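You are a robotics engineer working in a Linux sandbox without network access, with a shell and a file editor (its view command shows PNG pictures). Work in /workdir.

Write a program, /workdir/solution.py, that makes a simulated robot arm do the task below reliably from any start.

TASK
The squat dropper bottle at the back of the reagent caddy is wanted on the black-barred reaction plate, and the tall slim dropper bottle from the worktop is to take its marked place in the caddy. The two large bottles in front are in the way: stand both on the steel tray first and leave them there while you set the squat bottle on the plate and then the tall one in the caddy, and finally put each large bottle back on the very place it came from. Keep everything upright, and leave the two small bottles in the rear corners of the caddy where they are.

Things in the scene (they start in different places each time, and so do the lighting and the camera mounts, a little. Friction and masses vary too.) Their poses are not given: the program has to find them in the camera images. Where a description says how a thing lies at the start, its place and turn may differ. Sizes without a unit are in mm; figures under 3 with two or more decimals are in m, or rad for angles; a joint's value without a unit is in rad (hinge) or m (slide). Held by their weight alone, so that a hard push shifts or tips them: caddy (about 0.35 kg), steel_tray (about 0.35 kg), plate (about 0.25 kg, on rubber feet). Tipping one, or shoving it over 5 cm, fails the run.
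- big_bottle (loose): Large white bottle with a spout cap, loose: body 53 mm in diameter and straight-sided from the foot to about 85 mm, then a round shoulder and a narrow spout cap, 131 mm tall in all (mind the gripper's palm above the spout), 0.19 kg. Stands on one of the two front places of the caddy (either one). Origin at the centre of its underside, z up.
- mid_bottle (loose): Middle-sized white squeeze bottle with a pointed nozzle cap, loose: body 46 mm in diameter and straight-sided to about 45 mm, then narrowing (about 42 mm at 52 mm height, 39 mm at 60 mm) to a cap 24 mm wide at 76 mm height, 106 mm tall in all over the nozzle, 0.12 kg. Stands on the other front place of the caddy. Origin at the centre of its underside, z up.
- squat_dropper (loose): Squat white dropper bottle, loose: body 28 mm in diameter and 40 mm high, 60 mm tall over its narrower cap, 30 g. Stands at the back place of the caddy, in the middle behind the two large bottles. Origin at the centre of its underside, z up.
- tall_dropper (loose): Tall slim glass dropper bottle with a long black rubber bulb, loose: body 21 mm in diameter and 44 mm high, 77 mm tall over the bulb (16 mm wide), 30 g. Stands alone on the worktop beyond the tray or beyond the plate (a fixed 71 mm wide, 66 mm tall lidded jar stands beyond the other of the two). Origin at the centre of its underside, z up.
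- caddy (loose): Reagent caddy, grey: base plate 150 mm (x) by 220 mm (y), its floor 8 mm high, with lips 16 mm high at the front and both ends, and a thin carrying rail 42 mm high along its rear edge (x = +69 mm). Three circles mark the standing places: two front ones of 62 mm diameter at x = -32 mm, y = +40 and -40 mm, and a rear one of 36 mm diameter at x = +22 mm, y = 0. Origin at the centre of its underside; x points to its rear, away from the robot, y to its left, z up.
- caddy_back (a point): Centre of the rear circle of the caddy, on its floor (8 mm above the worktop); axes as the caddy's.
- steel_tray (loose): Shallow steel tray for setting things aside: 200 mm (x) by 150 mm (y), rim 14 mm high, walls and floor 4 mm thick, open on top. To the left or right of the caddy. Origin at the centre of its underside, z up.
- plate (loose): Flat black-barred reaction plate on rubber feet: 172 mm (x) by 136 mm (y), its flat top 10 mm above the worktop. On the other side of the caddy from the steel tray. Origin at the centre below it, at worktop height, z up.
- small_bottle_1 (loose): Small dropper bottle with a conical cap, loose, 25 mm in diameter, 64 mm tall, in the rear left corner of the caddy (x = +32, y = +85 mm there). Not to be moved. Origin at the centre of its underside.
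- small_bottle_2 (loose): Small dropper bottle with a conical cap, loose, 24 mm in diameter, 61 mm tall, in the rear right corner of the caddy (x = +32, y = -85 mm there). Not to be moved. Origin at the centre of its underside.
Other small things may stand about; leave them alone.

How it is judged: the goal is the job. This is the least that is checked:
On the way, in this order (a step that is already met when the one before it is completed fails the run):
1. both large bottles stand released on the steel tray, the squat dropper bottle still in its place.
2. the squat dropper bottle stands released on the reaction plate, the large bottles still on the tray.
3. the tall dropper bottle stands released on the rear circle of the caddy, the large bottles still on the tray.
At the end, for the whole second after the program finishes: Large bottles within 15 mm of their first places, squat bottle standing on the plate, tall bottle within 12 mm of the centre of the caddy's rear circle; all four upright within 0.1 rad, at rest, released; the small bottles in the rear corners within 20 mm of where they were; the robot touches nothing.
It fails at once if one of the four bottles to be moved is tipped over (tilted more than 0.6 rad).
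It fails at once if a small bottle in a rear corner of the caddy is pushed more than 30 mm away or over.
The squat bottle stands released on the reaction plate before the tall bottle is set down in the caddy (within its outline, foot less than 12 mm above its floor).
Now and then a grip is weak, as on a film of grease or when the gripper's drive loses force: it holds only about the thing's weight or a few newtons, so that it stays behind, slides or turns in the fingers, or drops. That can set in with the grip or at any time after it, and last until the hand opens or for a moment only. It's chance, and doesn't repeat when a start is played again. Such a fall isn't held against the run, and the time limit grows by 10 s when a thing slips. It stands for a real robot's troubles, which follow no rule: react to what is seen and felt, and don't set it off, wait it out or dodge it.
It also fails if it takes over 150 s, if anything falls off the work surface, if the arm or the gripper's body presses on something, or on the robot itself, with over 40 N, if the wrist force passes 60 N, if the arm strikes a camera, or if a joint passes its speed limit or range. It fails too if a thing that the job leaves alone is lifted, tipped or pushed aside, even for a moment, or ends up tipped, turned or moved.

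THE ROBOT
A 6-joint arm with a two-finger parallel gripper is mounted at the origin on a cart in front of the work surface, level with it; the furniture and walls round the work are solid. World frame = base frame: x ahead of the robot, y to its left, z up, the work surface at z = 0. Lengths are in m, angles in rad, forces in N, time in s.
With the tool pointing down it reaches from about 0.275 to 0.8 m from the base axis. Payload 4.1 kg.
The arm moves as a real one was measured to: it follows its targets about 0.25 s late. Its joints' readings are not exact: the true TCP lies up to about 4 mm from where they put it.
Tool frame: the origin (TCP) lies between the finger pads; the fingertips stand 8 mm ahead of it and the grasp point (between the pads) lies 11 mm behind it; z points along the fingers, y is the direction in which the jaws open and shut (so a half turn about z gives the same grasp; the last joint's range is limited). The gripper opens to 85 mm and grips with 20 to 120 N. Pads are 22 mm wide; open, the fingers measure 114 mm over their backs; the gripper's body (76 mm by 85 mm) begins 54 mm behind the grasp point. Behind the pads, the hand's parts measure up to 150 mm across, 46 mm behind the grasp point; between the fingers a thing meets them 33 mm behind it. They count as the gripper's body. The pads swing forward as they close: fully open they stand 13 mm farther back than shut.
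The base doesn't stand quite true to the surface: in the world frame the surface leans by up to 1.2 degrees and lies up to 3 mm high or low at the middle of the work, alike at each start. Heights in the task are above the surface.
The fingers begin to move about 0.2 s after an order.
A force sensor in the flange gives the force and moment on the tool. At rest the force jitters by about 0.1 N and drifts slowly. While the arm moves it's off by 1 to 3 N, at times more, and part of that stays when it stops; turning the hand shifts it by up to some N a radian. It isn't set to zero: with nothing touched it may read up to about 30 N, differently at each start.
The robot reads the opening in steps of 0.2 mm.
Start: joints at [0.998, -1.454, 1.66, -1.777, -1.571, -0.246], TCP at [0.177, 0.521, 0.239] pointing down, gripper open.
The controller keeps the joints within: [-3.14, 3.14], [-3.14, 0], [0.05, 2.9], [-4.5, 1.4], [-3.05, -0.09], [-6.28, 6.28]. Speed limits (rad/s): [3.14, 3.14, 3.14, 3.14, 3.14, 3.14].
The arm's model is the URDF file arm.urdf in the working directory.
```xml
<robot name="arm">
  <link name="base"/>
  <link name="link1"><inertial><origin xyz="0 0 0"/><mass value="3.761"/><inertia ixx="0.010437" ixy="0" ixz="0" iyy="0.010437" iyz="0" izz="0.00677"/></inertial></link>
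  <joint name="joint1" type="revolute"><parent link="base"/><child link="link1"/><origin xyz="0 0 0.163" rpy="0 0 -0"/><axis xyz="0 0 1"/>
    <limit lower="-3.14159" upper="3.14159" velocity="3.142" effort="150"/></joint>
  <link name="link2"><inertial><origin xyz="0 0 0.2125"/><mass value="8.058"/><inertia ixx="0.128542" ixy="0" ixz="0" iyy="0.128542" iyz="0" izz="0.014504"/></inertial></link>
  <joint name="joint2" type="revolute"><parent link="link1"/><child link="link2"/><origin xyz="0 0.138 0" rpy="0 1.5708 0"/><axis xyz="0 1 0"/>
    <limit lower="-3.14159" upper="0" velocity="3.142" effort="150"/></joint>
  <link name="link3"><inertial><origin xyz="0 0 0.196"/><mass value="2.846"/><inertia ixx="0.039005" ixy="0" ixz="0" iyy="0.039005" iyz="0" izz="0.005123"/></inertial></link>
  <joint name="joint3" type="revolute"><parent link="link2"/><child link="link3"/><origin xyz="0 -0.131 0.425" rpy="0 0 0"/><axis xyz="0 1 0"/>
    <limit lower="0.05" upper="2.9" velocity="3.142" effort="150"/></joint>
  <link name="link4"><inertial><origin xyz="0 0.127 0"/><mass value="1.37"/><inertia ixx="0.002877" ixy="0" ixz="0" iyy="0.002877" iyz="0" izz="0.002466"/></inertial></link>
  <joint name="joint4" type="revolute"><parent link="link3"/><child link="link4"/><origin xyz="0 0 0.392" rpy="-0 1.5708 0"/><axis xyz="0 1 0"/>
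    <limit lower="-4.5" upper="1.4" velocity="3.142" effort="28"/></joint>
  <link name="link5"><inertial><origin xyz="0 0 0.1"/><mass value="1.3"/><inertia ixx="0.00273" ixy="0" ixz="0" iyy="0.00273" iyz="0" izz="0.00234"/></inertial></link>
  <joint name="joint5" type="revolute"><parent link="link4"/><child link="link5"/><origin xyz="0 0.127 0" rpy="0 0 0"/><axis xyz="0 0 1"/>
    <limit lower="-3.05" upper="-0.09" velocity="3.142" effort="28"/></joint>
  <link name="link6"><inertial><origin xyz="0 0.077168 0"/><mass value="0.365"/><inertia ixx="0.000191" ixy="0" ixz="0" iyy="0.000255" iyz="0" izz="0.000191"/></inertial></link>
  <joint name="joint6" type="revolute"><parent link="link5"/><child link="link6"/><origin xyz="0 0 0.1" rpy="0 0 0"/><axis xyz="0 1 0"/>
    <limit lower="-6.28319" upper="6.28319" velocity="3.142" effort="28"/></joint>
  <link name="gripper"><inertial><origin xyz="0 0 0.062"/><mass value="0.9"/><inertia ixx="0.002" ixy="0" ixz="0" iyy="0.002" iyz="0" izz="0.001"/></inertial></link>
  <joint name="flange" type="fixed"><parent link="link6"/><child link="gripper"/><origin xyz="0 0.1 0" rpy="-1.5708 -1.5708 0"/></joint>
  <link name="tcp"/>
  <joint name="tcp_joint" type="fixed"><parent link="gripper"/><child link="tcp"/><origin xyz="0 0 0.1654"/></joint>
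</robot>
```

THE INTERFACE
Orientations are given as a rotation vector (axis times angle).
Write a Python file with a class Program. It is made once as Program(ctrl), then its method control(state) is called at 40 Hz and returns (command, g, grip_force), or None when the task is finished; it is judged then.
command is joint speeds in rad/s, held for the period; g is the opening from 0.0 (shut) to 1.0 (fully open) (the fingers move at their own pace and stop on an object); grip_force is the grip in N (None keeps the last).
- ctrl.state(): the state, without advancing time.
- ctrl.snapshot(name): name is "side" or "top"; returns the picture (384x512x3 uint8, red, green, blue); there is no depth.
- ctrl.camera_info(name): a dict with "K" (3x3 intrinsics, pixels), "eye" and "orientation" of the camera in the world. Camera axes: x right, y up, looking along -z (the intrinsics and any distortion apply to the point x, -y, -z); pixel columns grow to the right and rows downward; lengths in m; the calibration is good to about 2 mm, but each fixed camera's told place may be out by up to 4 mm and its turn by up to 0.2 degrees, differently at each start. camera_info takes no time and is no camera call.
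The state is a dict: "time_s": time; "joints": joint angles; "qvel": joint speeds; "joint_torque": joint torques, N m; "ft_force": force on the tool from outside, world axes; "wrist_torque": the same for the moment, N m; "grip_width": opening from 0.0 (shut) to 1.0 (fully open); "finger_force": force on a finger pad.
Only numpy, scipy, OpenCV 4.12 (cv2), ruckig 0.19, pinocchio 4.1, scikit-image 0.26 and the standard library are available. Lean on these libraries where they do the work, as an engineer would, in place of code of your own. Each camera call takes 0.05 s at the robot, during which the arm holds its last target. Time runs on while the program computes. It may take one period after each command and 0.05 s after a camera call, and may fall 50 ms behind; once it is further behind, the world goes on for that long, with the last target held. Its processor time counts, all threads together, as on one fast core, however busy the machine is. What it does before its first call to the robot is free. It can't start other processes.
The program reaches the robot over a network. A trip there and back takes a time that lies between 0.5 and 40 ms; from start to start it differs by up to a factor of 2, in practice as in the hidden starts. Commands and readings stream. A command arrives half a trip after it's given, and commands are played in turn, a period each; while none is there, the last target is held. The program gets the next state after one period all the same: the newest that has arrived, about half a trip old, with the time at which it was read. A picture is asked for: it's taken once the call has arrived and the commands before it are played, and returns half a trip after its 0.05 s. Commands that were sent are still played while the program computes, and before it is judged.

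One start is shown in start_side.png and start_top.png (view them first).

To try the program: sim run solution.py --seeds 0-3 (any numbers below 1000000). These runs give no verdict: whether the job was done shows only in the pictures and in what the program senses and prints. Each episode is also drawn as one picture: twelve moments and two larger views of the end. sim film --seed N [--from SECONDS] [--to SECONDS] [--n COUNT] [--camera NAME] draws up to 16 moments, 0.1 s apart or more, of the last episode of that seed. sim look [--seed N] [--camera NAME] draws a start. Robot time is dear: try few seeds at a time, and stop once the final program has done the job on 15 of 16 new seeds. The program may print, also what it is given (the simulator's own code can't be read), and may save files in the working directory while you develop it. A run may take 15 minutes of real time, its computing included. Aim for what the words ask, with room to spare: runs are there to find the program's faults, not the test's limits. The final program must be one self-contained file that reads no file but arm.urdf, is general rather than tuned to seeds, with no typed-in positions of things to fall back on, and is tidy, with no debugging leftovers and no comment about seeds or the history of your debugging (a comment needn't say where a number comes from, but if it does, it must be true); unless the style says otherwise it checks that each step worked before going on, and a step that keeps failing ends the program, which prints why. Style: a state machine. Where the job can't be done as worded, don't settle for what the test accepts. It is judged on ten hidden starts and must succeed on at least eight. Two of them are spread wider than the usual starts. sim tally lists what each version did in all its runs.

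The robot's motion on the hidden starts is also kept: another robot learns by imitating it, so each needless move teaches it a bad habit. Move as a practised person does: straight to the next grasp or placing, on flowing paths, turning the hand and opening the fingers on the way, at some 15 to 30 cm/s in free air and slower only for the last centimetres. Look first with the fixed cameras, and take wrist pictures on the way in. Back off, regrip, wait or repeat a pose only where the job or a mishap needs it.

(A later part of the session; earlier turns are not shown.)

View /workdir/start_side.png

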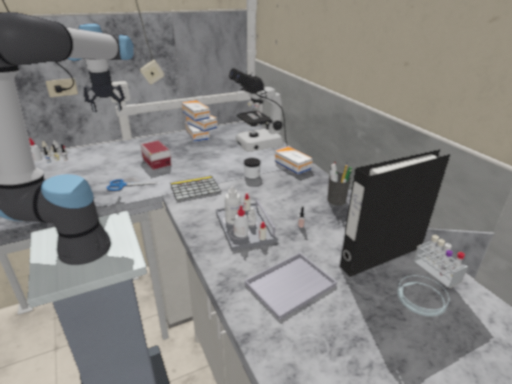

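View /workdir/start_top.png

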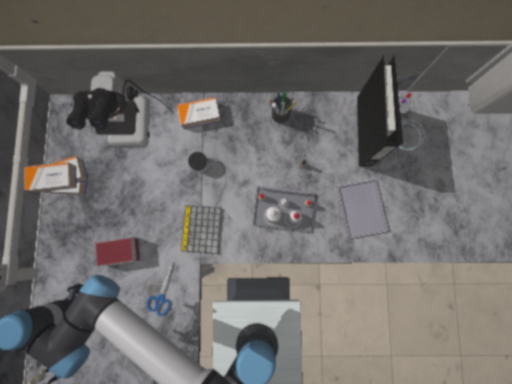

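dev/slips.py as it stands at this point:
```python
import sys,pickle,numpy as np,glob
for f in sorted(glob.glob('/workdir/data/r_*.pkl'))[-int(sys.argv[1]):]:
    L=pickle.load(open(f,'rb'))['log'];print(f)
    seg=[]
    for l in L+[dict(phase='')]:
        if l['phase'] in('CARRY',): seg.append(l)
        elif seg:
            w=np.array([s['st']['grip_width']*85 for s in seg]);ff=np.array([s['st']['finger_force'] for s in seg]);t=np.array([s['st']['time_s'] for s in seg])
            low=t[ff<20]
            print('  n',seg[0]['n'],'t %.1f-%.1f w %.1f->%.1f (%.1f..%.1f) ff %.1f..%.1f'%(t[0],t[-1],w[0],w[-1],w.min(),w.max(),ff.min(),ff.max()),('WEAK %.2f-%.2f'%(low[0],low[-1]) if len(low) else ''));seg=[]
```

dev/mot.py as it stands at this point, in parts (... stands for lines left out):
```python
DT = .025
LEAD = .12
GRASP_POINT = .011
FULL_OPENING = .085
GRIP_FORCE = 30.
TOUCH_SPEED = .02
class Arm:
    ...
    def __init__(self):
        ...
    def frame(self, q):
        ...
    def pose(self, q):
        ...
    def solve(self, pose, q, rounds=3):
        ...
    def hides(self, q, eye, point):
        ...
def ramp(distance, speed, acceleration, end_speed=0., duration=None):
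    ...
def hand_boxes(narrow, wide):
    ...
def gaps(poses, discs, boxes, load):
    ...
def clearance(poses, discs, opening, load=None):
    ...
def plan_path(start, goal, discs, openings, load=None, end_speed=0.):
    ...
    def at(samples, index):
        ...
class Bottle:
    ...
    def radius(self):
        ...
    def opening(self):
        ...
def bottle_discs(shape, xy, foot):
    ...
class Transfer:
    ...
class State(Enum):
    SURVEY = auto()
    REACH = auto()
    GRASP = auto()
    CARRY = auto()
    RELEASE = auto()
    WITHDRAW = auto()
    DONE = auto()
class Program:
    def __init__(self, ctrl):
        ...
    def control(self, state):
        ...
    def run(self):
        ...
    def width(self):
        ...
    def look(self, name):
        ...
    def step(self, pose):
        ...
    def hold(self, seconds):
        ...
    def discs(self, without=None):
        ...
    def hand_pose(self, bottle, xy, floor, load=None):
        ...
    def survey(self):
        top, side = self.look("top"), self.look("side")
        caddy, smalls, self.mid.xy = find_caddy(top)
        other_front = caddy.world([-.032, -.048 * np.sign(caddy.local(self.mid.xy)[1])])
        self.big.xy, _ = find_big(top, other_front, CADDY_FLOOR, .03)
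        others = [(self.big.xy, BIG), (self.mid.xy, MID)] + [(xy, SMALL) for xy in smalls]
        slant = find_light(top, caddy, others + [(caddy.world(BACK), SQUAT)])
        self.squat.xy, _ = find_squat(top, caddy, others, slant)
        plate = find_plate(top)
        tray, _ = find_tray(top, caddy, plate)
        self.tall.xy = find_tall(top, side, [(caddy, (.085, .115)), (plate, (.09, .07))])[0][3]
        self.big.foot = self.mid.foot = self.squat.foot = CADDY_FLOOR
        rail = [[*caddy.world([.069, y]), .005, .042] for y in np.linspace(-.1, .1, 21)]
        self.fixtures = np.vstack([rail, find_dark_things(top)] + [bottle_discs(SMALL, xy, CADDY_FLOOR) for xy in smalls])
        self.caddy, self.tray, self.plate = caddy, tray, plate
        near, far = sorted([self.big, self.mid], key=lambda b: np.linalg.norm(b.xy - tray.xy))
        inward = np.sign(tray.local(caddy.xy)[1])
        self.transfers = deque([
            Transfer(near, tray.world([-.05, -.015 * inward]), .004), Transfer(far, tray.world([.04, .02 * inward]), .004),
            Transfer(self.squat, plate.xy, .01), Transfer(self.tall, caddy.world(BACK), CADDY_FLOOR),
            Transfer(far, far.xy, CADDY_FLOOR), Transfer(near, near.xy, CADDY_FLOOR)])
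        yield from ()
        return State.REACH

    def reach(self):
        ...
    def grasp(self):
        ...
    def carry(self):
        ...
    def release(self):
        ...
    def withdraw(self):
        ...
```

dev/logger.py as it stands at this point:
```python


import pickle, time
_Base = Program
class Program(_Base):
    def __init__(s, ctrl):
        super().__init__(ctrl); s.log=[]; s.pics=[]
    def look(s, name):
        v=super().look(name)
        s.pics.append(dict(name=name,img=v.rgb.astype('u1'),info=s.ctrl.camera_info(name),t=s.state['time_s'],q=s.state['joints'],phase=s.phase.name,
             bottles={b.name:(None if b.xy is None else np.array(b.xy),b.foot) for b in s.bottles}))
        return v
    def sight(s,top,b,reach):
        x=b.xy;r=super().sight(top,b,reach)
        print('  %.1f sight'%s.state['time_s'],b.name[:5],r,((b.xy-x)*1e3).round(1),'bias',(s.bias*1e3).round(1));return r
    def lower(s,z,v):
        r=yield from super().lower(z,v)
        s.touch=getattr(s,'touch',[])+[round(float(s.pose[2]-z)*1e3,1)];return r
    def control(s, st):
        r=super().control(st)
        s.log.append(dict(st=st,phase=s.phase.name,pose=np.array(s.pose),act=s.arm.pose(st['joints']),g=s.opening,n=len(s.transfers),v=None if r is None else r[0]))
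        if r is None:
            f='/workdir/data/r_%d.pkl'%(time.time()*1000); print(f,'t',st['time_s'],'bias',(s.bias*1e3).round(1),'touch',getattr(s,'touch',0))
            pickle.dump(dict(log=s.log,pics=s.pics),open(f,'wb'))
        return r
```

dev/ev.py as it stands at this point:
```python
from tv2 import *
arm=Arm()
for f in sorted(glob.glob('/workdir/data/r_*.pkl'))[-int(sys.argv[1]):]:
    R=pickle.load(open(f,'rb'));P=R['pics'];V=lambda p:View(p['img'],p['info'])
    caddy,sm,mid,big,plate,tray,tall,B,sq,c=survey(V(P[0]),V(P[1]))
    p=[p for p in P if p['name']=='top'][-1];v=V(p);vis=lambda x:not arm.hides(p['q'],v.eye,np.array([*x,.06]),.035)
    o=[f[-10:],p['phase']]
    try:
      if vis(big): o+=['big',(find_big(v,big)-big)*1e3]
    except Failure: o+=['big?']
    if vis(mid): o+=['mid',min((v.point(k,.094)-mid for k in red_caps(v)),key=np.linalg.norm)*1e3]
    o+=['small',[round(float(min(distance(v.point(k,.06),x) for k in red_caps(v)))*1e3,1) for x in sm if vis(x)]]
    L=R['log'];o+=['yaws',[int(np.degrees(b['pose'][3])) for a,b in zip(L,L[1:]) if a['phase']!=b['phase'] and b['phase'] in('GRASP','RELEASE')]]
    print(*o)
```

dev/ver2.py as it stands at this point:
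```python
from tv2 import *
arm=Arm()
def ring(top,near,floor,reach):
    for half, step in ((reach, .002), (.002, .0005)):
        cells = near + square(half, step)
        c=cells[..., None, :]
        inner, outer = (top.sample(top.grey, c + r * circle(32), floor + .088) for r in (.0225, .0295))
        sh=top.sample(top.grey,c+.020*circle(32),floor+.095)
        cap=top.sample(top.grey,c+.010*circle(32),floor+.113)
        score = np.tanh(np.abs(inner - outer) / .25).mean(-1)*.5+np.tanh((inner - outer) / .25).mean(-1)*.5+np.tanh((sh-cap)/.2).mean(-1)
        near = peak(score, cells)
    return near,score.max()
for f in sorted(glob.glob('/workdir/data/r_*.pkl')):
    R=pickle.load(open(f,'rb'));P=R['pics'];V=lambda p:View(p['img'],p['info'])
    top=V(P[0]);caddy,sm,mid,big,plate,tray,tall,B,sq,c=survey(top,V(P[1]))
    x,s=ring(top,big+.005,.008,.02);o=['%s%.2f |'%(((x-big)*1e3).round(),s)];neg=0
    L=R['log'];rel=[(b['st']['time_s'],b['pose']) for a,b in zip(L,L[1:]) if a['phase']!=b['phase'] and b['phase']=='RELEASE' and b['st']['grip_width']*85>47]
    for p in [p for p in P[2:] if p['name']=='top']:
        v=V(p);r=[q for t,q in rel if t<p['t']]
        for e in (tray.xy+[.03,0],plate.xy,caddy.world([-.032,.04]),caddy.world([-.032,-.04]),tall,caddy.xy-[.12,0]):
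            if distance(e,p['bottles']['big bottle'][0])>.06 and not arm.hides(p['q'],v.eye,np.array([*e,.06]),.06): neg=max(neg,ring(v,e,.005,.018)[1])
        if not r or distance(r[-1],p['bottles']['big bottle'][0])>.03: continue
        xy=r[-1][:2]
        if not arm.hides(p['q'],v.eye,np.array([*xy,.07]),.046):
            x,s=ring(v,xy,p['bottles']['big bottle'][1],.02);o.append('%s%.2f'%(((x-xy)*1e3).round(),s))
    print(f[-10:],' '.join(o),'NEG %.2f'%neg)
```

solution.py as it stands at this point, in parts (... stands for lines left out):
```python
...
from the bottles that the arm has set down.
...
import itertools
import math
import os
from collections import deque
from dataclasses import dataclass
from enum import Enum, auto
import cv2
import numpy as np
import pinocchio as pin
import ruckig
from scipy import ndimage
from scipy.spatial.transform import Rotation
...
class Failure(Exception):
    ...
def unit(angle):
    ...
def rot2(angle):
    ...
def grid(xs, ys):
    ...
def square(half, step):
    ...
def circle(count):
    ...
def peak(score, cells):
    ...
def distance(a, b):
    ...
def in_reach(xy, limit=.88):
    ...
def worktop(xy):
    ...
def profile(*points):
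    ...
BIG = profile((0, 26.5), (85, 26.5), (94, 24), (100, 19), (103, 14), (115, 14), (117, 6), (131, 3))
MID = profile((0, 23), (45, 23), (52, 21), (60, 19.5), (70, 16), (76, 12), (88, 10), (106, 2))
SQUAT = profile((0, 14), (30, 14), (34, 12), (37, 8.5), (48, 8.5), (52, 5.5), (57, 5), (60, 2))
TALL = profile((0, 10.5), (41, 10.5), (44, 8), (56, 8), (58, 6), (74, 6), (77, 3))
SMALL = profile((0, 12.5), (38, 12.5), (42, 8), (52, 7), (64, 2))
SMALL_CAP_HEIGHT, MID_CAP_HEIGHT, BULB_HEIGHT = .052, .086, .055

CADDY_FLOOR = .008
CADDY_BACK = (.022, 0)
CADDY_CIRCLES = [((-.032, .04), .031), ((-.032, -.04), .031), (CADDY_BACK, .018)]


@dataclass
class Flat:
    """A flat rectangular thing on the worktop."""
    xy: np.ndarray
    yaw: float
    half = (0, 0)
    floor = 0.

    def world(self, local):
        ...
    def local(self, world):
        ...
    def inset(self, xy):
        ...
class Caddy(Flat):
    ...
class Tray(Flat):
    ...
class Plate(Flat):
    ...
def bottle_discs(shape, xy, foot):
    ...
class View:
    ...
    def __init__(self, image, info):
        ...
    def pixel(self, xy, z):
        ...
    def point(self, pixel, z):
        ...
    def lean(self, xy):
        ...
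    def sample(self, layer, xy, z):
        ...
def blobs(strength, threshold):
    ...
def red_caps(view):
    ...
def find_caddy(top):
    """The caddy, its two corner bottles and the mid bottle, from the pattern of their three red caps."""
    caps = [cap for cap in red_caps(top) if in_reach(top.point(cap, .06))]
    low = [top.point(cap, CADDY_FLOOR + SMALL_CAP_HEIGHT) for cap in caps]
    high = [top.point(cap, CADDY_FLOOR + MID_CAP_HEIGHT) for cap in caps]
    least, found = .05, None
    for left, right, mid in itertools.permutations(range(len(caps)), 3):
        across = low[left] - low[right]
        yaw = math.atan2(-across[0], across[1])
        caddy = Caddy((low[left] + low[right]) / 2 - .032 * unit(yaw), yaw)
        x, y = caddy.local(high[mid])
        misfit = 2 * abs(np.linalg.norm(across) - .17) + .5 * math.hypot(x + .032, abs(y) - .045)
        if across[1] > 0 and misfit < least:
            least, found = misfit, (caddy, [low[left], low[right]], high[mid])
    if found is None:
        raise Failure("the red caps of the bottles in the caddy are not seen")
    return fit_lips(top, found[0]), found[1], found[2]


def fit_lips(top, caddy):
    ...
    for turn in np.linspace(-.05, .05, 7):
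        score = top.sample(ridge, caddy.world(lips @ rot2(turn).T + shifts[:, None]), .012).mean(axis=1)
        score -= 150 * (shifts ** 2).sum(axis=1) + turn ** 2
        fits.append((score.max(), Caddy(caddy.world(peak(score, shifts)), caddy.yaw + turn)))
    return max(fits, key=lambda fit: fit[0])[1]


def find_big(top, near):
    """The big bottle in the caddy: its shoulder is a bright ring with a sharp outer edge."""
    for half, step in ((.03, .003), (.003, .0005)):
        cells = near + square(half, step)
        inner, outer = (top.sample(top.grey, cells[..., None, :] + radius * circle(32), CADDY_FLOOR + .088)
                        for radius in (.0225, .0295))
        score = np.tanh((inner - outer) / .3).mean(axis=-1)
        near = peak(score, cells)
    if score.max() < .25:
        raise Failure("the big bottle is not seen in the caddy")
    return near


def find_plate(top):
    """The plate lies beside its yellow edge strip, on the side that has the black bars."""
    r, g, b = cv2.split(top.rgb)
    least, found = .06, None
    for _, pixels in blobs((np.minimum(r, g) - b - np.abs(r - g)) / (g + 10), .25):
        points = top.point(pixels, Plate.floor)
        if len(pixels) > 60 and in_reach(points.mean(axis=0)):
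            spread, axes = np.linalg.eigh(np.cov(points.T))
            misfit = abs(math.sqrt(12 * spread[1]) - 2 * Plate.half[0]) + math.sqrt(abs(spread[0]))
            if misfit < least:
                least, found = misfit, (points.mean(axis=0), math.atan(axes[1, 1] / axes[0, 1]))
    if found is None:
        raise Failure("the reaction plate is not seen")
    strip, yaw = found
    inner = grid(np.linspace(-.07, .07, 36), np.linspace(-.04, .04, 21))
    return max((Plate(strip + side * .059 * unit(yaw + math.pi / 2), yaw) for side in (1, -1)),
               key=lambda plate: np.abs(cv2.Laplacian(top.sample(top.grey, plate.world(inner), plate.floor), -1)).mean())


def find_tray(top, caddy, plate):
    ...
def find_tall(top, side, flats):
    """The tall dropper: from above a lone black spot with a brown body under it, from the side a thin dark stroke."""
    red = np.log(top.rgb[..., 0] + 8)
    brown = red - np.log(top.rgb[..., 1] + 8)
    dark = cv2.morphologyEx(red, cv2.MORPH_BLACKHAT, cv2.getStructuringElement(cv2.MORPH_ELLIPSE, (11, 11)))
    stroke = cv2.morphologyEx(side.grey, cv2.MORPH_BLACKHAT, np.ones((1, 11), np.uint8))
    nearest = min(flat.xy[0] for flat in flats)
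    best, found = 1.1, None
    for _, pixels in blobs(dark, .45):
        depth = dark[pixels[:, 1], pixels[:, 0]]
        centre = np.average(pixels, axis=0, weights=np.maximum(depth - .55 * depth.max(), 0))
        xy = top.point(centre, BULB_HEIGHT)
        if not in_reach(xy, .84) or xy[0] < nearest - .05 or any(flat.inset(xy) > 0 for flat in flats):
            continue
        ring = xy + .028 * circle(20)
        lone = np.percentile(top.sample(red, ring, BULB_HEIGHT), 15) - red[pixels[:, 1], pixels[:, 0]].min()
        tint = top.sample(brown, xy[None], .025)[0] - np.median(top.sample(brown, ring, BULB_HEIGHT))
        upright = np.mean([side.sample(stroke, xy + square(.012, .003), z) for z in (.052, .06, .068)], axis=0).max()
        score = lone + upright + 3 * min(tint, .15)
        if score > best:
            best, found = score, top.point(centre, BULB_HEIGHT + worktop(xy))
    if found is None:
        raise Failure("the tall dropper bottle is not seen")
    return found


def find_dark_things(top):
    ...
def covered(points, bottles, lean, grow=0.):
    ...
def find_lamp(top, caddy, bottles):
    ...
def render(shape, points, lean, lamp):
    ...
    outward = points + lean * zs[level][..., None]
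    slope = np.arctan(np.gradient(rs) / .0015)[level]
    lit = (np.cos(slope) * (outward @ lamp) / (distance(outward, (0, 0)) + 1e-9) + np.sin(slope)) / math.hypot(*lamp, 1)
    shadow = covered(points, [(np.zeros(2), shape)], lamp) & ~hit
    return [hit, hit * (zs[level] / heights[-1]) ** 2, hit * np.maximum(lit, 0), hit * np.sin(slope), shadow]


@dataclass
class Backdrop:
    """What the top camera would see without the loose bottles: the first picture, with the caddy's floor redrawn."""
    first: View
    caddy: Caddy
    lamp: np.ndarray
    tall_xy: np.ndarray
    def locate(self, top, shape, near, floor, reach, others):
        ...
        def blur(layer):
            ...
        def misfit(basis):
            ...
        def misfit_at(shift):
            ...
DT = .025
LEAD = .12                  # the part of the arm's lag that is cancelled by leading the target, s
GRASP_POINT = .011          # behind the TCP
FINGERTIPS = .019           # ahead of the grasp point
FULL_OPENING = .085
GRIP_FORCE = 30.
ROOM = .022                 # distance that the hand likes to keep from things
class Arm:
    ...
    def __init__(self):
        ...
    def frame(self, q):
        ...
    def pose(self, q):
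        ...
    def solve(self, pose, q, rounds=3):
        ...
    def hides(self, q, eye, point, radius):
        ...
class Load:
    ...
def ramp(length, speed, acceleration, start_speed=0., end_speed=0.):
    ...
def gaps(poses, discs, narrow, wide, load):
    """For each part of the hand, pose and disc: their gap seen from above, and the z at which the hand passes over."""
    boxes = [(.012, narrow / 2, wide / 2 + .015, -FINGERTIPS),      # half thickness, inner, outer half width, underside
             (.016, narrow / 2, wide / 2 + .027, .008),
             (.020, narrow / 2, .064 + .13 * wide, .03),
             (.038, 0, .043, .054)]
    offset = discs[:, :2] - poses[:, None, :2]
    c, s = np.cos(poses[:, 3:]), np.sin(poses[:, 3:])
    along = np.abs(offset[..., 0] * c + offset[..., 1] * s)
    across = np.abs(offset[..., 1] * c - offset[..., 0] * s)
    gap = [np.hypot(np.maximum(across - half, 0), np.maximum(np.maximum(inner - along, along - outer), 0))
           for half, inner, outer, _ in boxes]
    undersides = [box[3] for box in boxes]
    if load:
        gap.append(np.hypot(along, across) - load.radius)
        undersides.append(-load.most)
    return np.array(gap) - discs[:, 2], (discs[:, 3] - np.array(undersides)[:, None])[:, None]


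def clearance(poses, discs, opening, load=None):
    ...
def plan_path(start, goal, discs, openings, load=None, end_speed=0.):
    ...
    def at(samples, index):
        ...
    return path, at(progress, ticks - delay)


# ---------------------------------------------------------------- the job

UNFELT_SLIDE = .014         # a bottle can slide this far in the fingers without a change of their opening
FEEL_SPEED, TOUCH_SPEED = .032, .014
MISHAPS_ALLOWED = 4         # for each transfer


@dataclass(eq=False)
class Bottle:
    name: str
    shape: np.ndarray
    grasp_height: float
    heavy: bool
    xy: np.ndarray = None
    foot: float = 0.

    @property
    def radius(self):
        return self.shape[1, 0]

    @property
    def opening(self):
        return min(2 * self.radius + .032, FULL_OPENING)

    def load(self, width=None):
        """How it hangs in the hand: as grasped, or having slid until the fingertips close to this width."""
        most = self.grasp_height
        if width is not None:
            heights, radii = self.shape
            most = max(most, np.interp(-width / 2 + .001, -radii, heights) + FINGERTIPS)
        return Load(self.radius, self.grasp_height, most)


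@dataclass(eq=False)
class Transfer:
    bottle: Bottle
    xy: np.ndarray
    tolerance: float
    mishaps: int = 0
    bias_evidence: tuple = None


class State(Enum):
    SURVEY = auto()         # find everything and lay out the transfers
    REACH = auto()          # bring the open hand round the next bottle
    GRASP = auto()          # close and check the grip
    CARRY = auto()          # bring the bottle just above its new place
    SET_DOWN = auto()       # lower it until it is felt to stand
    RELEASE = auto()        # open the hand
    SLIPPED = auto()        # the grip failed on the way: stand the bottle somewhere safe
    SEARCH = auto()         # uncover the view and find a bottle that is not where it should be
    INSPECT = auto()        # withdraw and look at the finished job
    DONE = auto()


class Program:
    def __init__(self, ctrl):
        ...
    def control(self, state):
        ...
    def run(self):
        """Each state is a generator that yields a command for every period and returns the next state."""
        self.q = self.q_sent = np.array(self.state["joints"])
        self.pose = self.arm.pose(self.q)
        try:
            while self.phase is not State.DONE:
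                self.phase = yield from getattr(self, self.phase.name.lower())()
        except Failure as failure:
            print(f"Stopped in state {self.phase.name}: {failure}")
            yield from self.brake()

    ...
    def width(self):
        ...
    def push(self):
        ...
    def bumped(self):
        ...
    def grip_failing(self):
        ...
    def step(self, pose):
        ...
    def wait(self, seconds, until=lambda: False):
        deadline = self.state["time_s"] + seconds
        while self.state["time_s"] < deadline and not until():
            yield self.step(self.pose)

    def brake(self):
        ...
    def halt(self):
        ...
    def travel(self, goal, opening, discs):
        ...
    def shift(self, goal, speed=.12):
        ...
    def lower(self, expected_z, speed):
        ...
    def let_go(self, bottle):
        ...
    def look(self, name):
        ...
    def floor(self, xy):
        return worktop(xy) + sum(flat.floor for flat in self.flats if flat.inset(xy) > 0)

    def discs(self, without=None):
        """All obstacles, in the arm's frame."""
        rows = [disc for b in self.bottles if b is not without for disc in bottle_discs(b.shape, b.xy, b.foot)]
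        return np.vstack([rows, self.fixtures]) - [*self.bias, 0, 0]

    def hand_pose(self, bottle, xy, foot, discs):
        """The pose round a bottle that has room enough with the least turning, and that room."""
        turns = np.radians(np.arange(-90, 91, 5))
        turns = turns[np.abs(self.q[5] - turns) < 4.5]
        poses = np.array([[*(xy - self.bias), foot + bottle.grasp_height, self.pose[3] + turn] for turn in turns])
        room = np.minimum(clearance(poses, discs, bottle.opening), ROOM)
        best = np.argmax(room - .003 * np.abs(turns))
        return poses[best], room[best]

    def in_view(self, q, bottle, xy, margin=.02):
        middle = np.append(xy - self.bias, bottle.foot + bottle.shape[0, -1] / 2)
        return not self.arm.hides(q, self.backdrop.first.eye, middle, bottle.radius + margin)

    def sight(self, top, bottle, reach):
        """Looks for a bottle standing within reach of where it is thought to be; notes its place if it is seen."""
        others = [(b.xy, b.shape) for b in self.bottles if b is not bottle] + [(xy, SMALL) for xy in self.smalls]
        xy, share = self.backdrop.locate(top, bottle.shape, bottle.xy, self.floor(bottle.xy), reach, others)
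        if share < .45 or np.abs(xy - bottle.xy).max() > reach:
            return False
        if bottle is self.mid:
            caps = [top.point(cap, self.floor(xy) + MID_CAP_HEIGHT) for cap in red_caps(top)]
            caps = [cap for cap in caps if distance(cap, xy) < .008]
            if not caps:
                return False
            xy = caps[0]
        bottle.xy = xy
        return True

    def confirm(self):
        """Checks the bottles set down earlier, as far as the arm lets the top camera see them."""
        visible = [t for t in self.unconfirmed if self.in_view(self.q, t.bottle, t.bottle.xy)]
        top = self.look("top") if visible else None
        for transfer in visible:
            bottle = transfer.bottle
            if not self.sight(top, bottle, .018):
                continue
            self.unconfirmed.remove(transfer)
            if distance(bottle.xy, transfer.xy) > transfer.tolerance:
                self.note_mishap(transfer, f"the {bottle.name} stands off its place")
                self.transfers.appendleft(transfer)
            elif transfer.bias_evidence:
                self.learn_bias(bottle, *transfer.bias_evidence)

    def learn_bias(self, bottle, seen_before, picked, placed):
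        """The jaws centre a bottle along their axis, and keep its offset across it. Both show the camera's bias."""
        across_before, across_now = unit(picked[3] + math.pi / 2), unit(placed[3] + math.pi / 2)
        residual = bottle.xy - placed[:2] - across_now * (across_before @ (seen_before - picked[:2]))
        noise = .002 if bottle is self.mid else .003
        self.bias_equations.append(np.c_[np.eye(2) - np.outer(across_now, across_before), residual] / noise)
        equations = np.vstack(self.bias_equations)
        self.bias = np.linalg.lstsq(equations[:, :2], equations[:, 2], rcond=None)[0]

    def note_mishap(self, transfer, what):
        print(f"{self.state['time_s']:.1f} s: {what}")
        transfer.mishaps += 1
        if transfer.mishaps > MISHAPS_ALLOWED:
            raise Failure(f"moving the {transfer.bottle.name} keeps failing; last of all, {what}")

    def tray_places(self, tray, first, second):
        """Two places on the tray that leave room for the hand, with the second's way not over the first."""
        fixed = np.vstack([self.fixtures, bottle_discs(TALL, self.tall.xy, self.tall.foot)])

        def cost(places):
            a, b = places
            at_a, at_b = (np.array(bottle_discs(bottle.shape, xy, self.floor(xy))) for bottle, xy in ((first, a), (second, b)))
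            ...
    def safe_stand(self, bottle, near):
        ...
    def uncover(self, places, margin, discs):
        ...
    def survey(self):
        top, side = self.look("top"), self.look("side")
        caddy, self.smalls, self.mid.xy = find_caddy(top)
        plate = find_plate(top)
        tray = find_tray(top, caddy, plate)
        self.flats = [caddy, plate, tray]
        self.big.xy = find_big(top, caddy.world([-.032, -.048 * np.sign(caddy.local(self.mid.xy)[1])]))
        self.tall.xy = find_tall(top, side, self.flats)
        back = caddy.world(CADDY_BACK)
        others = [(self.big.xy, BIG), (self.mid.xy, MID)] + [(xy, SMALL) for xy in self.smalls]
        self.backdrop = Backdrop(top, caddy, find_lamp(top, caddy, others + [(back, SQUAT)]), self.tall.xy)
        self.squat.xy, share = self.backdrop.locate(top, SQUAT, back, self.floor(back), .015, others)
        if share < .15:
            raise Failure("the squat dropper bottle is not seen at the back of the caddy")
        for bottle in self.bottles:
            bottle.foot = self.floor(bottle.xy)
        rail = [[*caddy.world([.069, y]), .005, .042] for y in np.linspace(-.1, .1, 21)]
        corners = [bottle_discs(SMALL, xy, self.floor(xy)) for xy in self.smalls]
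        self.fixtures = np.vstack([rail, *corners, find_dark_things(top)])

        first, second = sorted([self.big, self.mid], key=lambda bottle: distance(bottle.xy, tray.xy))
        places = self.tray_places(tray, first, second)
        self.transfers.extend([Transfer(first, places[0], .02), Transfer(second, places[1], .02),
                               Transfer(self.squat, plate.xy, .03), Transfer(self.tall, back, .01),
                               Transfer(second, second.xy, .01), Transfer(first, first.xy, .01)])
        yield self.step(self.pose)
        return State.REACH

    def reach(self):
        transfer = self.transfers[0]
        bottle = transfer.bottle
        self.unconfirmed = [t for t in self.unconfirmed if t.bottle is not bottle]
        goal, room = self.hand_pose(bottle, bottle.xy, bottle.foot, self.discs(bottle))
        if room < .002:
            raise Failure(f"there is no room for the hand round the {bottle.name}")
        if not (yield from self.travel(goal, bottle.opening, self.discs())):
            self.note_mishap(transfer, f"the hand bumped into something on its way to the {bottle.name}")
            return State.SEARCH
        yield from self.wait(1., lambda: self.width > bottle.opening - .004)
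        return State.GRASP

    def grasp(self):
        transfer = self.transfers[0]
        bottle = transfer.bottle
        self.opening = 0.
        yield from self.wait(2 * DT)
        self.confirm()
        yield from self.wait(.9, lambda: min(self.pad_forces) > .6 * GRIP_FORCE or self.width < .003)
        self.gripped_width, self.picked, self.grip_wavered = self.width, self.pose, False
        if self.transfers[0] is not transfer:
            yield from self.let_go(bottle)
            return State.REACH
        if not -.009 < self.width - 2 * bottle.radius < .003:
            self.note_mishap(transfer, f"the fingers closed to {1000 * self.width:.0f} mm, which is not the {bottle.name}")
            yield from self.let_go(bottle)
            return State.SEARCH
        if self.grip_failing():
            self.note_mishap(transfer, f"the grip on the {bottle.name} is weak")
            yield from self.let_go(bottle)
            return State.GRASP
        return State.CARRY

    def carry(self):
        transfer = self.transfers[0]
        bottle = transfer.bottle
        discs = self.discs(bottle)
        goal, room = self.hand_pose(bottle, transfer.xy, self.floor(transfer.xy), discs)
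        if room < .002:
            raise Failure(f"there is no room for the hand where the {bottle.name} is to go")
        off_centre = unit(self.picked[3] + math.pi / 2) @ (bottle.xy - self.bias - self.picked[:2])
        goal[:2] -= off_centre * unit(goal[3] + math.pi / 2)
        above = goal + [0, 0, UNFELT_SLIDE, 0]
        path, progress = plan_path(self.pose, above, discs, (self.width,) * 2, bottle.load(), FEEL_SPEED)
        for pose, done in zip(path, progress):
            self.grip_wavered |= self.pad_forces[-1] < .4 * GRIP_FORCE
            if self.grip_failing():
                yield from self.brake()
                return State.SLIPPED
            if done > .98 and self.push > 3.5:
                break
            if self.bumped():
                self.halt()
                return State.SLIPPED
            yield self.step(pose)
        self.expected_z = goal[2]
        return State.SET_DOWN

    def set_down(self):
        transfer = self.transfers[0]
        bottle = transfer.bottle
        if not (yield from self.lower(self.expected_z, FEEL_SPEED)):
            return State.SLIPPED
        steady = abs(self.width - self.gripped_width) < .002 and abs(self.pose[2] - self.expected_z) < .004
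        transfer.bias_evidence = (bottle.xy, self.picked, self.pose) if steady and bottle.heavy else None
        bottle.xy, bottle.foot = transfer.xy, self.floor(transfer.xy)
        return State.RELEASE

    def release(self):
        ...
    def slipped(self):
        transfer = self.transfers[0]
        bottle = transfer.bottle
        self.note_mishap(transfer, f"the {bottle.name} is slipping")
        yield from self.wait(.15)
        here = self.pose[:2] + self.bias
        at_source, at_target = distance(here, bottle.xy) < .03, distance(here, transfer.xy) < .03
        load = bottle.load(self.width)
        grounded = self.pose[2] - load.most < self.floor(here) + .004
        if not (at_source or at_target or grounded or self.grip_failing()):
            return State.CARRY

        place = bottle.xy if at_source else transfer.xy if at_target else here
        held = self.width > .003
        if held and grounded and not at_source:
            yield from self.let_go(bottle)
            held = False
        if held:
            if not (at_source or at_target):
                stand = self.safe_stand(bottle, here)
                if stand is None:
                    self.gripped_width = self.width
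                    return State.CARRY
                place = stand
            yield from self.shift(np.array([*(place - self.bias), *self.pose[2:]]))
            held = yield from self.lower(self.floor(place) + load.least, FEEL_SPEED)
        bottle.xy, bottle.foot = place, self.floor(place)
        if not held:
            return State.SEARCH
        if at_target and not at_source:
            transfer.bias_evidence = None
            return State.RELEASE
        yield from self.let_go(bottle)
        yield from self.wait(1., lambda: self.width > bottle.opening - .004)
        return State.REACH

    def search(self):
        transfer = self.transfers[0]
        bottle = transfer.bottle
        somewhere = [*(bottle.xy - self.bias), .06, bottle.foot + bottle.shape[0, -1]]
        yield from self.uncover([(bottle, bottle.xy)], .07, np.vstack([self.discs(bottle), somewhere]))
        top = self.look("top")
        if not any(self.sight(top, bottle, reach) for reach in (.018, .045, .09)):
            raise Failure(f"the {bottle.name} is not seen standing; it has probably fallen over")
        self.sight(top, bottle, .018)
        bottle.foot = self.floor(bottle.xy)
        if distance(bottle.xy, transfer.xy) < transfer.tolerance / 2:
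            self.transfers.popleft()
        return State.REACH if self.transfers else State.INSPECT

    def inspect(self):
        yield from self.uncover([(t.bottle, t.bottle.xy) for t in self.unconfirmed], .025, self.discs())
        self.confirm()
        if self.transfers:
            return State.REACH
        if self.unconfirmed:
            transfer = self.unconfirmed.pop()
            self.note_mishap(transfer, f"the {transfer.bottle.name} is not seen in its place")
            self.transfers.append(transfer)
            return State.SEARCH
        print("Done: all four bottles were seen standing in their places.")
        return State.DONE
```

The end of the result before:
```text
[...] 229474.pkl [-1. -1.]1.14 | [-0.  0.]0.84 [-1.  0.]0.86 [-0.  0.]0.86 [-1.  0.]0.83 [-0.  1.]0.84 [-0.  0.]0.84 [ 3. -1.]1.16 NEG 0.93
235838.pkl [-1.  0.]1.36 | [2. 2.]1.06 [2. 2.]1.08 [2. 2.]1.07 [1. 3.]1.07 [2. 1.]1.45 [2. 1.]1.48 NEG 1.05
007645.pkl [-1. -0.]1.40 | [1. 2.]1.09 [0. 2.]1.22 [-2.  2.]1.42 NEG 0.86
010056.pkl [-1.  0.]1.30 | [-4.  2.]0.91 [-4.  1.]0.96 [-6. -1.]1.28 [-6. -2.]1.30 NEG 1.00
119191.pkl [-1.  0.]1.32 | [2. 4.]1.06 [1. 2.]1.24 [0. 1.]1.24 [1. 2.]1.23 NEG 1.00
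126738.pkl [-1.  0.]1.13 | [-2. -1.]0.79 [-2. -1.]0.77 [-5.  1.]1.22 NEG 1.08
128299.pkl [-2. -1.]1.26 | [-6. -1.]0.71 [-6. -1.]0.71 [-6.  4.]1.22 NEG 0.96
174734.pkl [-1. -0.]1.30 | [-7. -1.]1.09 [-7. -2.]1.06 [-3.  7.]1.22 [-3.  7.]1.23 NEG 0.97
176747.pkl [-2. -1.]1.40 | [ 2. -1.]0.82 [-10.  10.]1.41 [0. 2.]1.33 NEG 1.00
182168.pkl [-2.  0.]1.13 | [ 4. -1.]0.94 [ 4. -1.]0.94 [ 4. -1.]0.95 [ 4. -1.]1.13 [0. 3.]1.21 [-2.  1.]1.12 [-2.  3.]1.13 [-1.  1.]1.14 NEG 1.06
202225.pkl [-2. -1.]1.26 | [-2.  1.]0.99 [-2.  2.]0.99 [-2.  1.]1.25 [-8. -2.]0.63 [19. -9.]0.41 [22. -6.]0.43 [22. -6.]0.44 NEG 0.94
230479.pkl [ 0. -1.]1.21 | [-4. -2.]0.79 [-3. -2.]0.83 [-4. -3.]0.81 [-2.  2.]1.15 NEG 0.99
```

```bash
cd /workdir; python3 - <<'E'
s=open('solution.py').read()
def rep(a,b,n=1):
    global s
    assert s.count(a)==n,(a,s.count(a)); s=s.replace(a,b)
def between(a,b,new):
    global s
    i=s.index(a);j=s.index(b,i); s=s[:i]+new+s[j:]
between('def find_big(','def find_plate','''def find_big(top, near, floor, reach, taken):
    """The big bottle: a bright shoulder with a sharp edge, round a darker cap. None if it does not stand near."""
    for half, step in ((reach, .002), (.002, .0005)):
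        cells = near + square(half, step)
        cap, shoulder, rim, beyond = (top.sample(top.grey, cells[..., None, :] + radius * circle(32), floor + height)
                                      for radius, height in ((.01, .113), (.02, .095), (.0225, .088), (.0295, .088)))
        score = (np.tanh(np.maximum(rim - beyond, 0) / .25) + np.tanh((shoulder - cap) / .2)).mean(axis=-1)
        for xy in taken:
            score[distance(cells, xy) < .035] = 0
        near = peak(score, cells)
    return near if score.max() > .62 else None


def black_spots(top):
    """(centre of its core, pixels, darkness) of each small dark spot."""
    disc = cv2.getStructuringElement(cv2.MORPH_ELLIPSE, (11, 11))
    dark = cv2.morphologyEx(np.log(top.rgb[..., 0] + 8), cv2.MORPH_BLACKHAT, disc)
    for _, pixels in blobs(dark, .45):
        depth = dark[pixels[:, 1], pixels[:, 0]]
        yield np.average(pixels, axis=0, weights=np.maximum(depth - .55 * depth.max(), 0)), pixels, depth.max()


''')
between('    dark = cv2.morphologyEx(red, cv2.MORPH_BLACKHAT','    stroke =','')
between('    for _, pixels in blobs(dark, .45):\n        depth = dark[pixels[:, 1], pixels[:, 0]]\n        centre','        xy = top.point(centre, BULB_HEIGHT)\n','    for centre, pixels, _ in black_spots(top):\n')
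between('@dataclass(eq=False)\nclass Transfer','class State','''@dataclass(eq=False)
class Transfer:
    """One bottle to one place."""
    bottle: Bottle
    xy: np.ndarray
    tolerance: float
    undoes: "Transfer" = None
    mishaps: int = 0
    source: np.ndarray = None   # where the bottle was seen before the grasp
    picked: np.ndarray = None   # the hand's pose at the grasp ...
    placed: np.ndarray = None   # ... and at set-down, if the bottle kept still in the fingers

    def off_centre(self, bias):
        """The jaws centre the bottle along their axis; this is how far off it stays across them."""
        return across(self.picked) @ (self.source - bias - self.picked[:2])


''')
rep('''@dataclass
class Load:''','''def across(pose):
    """The level direction across the jaws' axis."""
    return unit(pose[3] + math.pi / 2)


@dataclass
class Load:''')
s=s.replace("    along = np.abs(offset[..., 0] * c","    along = np.abs(offset[..., 0] * c").replace("    across = np.abs(offset[..., 1]","    aside = np.abs(offset[..., 1]").replace("np.maximum(across - half, 0)","np.maximum(aside - half, 0)").replace("np.hypot(along, across)","np.hypot(along, aside)")
rep("        across = low[left] - low[right]\n        yaw = math.atan2(-across[0], across[1])","        span = low[left] - low[right]\n        yaw = math.atan2(-span[0], span[1])")
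rep("np.linalg.norm(across) - .17","np.linalg.norm(span) - .17");rep("if across[1] > 0","if span[1] > 0")
between('    def hand_pose(','    def in_view','''    def hand_pose(self, bottle, xy, foot, discs, yaw=None):
        """The pose round a bottle that has room enough and is nearest to a yaw (else the present one), and that room."""
        yaws = (self.pose[3] if yaw is None else yaw) + np.radians(np.arange(-90, 91, 5))
        turns = np.abs(yaws - yaws.mean())
        poses = np.array([[*(xy - self.bias), foot + bottle.grasp_height, option] for option in yaws])
        room = np.minimum(clearance(poses, discs, bottle.opening), ROOM)
        best = np.argmax(room - .003 * turns - (np.abs(self.q[5] - yaws + self.pose[3]) > 4.7))
        return poses[best], room[best]

''')
between('    def sight(','    def note_mishap','''    def sight(self, top, bottle, reach):
        """Where the bottle is seen standing within reach of its supposed place, or None."""
        near, floor = bottle.xy, self.floor(bottle.xy)
        others = [(b.xy, b.shape) for b in self.bottles if b is not bottle] + [(xy, SMALL) for xy in self.smalls]
        if bottle is self.squat:
            xy, share = self.backdrop.locate(top, SQUAT, near, floor, reach, others)
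            return xy if share > .5 and np.abs(xy - near).max() < reach else None
        if bottle is self.big:
            return find_big(top, near, floor, reach, [xy for xy, _ in others])
        if bottle is self.mid:
            places = [top.point(cap, floor + MID_CAP_HEIGHT) for cap in red_caps(top)]
        else:
            places = [top.point(centre, floor + BULB_HEIGHT) for centre, _, depth in black_spots(top) if depth > .6]
        places = [xy for xy in places if distance(xy, near) < reach and all(distance(xy, o) > .02 for o, _ in others)]
        for xy in sorted(places, key=lambda place: distance(place, near)):
            # Far from its place, a cap or bulb may belong to a fallen bottle: the whole outline has to fit as well.
            if distance(xy, near) < .012 or self.backdrop.locate(top, bottle.shape, xy, floor, .004, others)[1] > .6:
                return xy
        return None

    def confirm(self):
        """Checks the bottles set down earlier, as far as the arm lets the top camera see them."""
        visible = [t for t in self.unconfirmed if self.in_view(self.q, t.bottle, t.bottle.xy)]
        top = self.look("top") if visible else None
        for transfer in visible:
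            bottle = transfer.bottle
            xy = self.sight(top, bottle, .018)
            if xy is None:
                continue
            self.unconfirmed.remove(transfer)
            bottle.xy = xy
            if distance(xy, transfer.xy) > transfer.tolerance:
                self.note_mishap(transfer, f"the {bottle.name} stands off its place")
                transfer.placed = transfer.undoes = None
                self.transfers.appendleft(transfer)
            elif bottle.heavy and transfer.undoes is None and transfer.placed is not None:
                self.learn_bias(transfer, xy)

    def learn_bias(self, transfer, seen):
        """Compares where a bottle is seen with where the hand left it."""
        residual = seen - transfer.placed[:2] - across(transfer.placed) * transfer.off_centre(0)
        factor = np.eye(2) - np.outer(across(transfer.placed), across(transfer.picked))
        self.bias_equations.append(np.c_[factor, residual] / SIGHTING_SPREAD)
        equations = np.vstack(self.bias_equations)
        self.bias = np.linalg.lstsq(equations[:, :2], equations[:, 2], rcond=None)[0]

''')
rep("/ .0035]","/ BIAS_SPREAD]")
rep("MISHAPS_ALLOWED = 4 ","BIAS_SPREAD, SIGHTING_SPREAD = .0035, .0025\nMISHAPS_ALLOWED = 4 ")
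rep('''        self.big.xy = find_big(top, caddy.world([-.032, -.048 * np.sign(caddy.local(self.mid.xy)[1])]))
''','''        other_front = caddy.world([-.032, -.048 * np.sign(caddy.local(self.mid.xy)[1])])
        self.big.xy = find_big(top, other_front, self.floor(other_front), .03, [self.mid.xy, *self.smalls])
        if self.big.xy is None:
            raise Failure("the big bottle is not seen in the caddy")
''')
between("        self.transfers.extend(","        yield self.step(self.pose)\n        return State.REACH",'''        parking = [Transfer(bottle, place, .02) for bottle, place in zip((first, second), places)]
        exchange = [Transfer(self.squat, plate.xy, .03), Transfer(self.tall, back, .01)]
        returns = [Transfer(parked.bottle, parked.bottle.xy, .011, undoes=parked) for parked in reversed(parking)]
        self.transfers.extend(parking + exchange + returns)
''')
rep('''        goal, room = self.hand_pose(bottle, bottle.xy, bottle.foot, self.discs(bottle))
''','''        yaw = None
        if transfer.retraces:
            parked = transfer.undoes
            bottle.xy = parked.placed[:2] + self.bias + parked.off_centre(self.bias) * across(parked.placed)
            yaw = parked.placed[3] + math.pi * round((self.pose[3] - parked.placed[3]) / math.pi)
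        goal, room = self.hand_pose(bottle, bottle.xy, bottle.foot, self.discs(bottle), yaw)
''')
rep('''    def off_centre(self, bias):''','''    @property
    def retraces(self):
        """Undoing a clean transfer with the same turns of the hand cancels most of the error in the bottle's place."""
        return self.undoes is not None and self.undoes.placed is not None and not self.mishaps

    def off_centre(self, bias):''')
rep("self.gripped_width, self.picked, self.grip_wavered = self.width, self.pose, False","self.gripped_width, transfer.source, transfer.picked, transfer.placed = self.width, bottle.xy, self.pose, None")
rep("            self.grip_wavered |= self.pad_forces[-1] < .4 * GRIP_FORCE\n","")
rep('''        goal, room = self.hand_pose(bottle, transfer.xy, self.floor(transfer.xy), discs)
''','''        yaw = self.pose[3] + transfer.undoes.picked[3] - transfer.undoes.placed[3] if transfer.retraces else None
        goal, room = self.hand_pose(bottle, transfer.xy, self.floor(transfer.xy), discs, yaw)
''')
between("        off_centre = unit(","        above =","        goal[:2] -= transfer.off_centre(self.bias) * across(goal)\n")
rep("transfer.bias_evidence = (bottle.xy, self.picked, self.pose) if steady and bottle.heavy else None","transfer.placed = self.pose if steady else None")
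rep("            transfer.bias_evidence = None\n","")
between('        top = self.look("top")\n        if not any(','        if distance(bottle.xy, transfer.xy) < transfer.tolerance / 2','''        top = self.look("top")
        sightings = (self.sight(top, bottle, reach) for reach in (.018, .045, .09))
        xy = next((xy for xy in sightings if xy is not None), None)
        if xy is None:
            raise Failure(f"the {bottle.name} is not seen standing; it has probably fallen over")
        bottle.xy, bottle.foot = xy, self.floor(xy)
''')
between("        if self.unconfirmed:\n            transfer = self.unconfirmed.pop()","        print(\"Done",'''        for transfer in self.unconfirmed:
            if transfer.placed is None:
                self.note_mishap(transfer, f"the {transfer.bottle.name} is not seen in its place")
                self.unconfirmed.remove(transfer)
                self.transfers.append(transfer)
                return State.SEARCH
        if self.unconfirmed:
            names = " and the ".join(transfer.bottle.name for transfer in self.unconfirmed)
            raise Failure(f"the {names} went down as planned, but the camera does not confirm it")
''')
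open('solution.py','w').write(s)
s=open('dev/logger.py').read()
rep("r,((b.xy-x)*1e3).round(1),","None if r is None else ((r-x)*1e3).round(1),")
rep("print('  %.1f sight'%s.state['time_s'],b.name[:5],None if r is None else ((r-x)*1e3).round(1),'bias',(s.bias*1e3).round(1));return r","print('%.0f'%s.state['time_s'],b.name[:3],None if r is None else ((r-x)*1e3).round(),end='; ');return r")
open('dev/logger.py','w').write(s)
s=open('dev/tv2.py').read()
rep("[1])]))\n    plate","[1])]),.008,.03,[mid,*sm])\n    plate")
open('dev/tv2.py','w').write(s)
s=open('dev/ev.py').read()
rep("find_big(v,big)","find_big(v,big,.008,.02,[])");rep("except Failure","except TypeError")
open('dev/ev.py','w').write(s)
E
cd dev; python3 - <<'E'
s=open('ver2.py').read()
s=s.replace("if distance(e,p['bottles']['big bottle'][0])>.06 and","if distance(e,p['bottles']['big bottle'][0])>.06 and").replace("neg=max(neg,ring(v,e,.005,.018)[1])","neg+=find_big(v,e,.005,.018,[x for k,(x,_) in p['bottles'].items() if k[0]!='b']+sm) is not None")
s=s.replace("x,s=ring(v,xy,p['bottles']['big bottle'][1],.02);o.append('%s%.2f'%(((x-xy)*1e3).round(),s))","o.append(str(find_big(v,xy,p['bottles']['big bottle'][1],.018,[]) is not None)[0])")
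open('ver3.py','w').write(s)
E
python3 ver3.py; cd ..; cat solution.py dev/logger.py > dev/run.py; sim run dev/run.py --seeds 9-14 | grep -v drawn; sim tally | tail -2; cd dev; python3 ev.py 6; python3 slips.py 6 | grep -E "WEAK"
```

```text
057741.pkl [0. 0.]1.28 | T T T T NEG 7.00
058903.pkl [ 0. -0.]1.40 | T T T T T T NEG 0.00
163839.pkl [0. 0.]1.27 | T T T T T T NEG 0.00
168345.pkl [0. 0.]1.30 | T T T T NEG 0.00
173924.pkl [0. 0.]1.01 | T T T T NEG 2.00
175527.pkl [0. 0.]1.24 | T T T T T NEG 4.00
229474.pkl [0. 0.]1.14 | T T T T T T T NEG 0.00
235838.pkl [0. 0.]1.36 | T T T T T T NEG 0.00
007645.pkl [ 0. -0.]1.40 | T T T NEG 0.00
010056.pkl [0. 0.]1.30 | T T T T NEG 0.00
119191.pkl [0. 0.]1.32 | T T T T NEG 0.00
126738.pkl [0. 0.]1.13 | T T T NEG 1.00
128299.pkl [0. 0.]1.26 | T T T NEG 7.00
174734.pkl [0. 0.]1.30 | T T T T NEG 1.00
176747.pkl [0. 0.]1.40 | T T T NEG 0.00
182168.pkl [0. 0.]1.13 | T T T T T T T T NEG 1.00
202225.pkl [0. 0.]1.26 | T T T T F F F NEG 0.00
230479.pkl [0. 0.]1.21 | T T T T NEG 0.00
seed 9: ran (43.93 s, 0.25 s of it while the program computed)
  peaks (forces smoothed over 0.04 s; joint_speed as a share of its limit): {'wrist_N': 18.05, 'joint_speed': 0.38}
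  printed:
    10 big [ 3. -1.]; 17 mid [-1. -1.]; 27 squ [3. 1.]; 30 tal [-3.  0.]; 37 mid [3. 1.]; 43 big [2. 2.]; Done: all four bottles were seen standing in their places.
    /workdir/data/r_1799216466692.pkl t 42.575 bias [1.5 0.2] touch [-0.2, 0.1, 0.3, -0.4, 0.6, 0.8]
seed 10: ran (36.71 s, 0.18 s of it while the program computed)
  peaks (forces smoothed over 0.04 s; joint_speed as a share of its limit): {'wrist_N': 17.12, 'joint_speed': 0.21}
  printed:
    10 mid [0. 2.]; 18 big [3. 4.]; 23 squ [1. 1.]; 25 tal [-1.  0.]; 31 big [ 2. -1.]; 35 mid [-1. -0.]; Done: all four bottles were seen standing in their places.
    /workdir/data/r_1799216456578.pkl t 35.3583 bias [0.7 2.9] touch [0.2, 0.6, -0.1, 0.5, -0.1, 0.5]
seed 11: ran (45.08 s, 0.17 s of it while the program computed)
  peaks (forces smoothed over 0.04 s; joint_speed as a share of its limit): {'wrist_N': 20.36, 'joint_speed': 0.4}
  printed:
    10 big [-8. -1.]; 17 mid [-1. -2.]; 25 squ [1. 2.]; 31 tal [3. 3.]; 38 mid [1. 1.]; 44 big [-0.  0.]; Done: all four bottles were seen standing in their places.
    /workdir/data/r_1799216466727.pkl t 43.7333 bias [-5.1 -1.3] touch [0.3, -0.1, 1.1, -0.5, 0.6, 0.1]
seed 12: ran (38.73 s, 0.23 s of it while the program computed)
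  peaks (forces smoothed over 0.04 s; joint_speed as a share of its limit): {'wrist_N': 20.99, 'joint_speed': 0.29}
  printed:
    9 mid [-2.  2.]; 18 big [3. 1.]; 21 squ [6. 3.]; 27 tal [ 1. -0.]; 33 big [-0. -1.]; 37 mid [-1.  0.]; Done: all four bottles were seen standing in their places.
    /workdir/data/r_1799216453432.pkl t 37.3833 bias [-0.5  1.4] touch [0.2, -0.3, 0.1, -0.4, 0.8, 0.5]
seed 13: ran (35.88 s, 0.19 s of it while the program computed)
  peaks (forces smoothed over 0.04 s; joint_speed as a share of its limit): {'wrist_N': 16.48, 'joint_speed': 0.42}
  printed:
    17 mid [1. 1.]; 17 big [1. 1.]; 19 squ [-6.  1.]; 25 tal [1. 3.]; 30 big [-0. -1.]; 35 mid [-0.  0.]; Done: all four bottles were seen standing in their places.
    /workdir/data/r_1799216498821.pkl t 34.525 bias [0.7 0.3] touch [0.2, 0.7, -0.2, 0.1, -0.1, 0.4]
seed 14: ran (37.55 s, 0.25 s of it while the program computed)
  peaks (forces smoothed over 0.04 s; joint_speed as a share of its limit): {'wrist_N': 18.72, 'joint_speed': 0.3}
  printed:
    9 mid [-3. -2.]; 15 big [-4. -1.]; 23 squ [-1.  2.]; 26 tal [-4.  4.]; 31 big [0. 1.]; 36 mid [2. 1.]; Done: all four bottles were seen standing in their places.
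    /workdir/data/r_1799216502167.pkl t 36.1417 bias [-3.4  1.2] touch [0.3, -0.5, 0.2, -0.3, 1.1, 0.6]
6 run
version 9, dev/run.py: 6 runs, on seeds 9-14; peak wrist force 21 N, highest fall 0 mm, largest shift of a thing to be left alone 3 mm
The program as it stands hasn't run.
453432.pkl INSPECT mid [-1.2  0.5] small [0.1] yaws [-8, -8, 1, 26, 51, 51, 51, 51, 26, 1, -8, -8]
456578.pkl INSPECT big [ 1.5 -1. ] mid [-1.4 -0.3] small [0.1, 0.5] yaws [-8, -8, 61, 61, 51, 51, 51, 51, 61, 61, -8, -13]
466692.pkl INSPECT big [2.5 1.5] small [0.1] yaws [11, 11, 11, -48, -63, -63, -8, -53, -48, 11, 11, 11]
466727.pkl INSPECT big [-0.5  0. ] small [0.1] yaws [-3, -3, 71, 71, 96, 96, 96, 96, 71, 71, -3, -3]
498821.pkl INSPECT big [-0.5 -0.5] mid [-0.2  0. ] small [0.0] yaws [-8, -8, 1, 21, 106, 106, 106, 106, 21, 1, -8, -8]
502167.pkl INSPECT big [0.5 1.5] mid [2.3 0.7] small [0.0, 0.2] yaws [16, 16, 6, -28, -53, -53, -53, -53, -28, 6, 16, 16]
```

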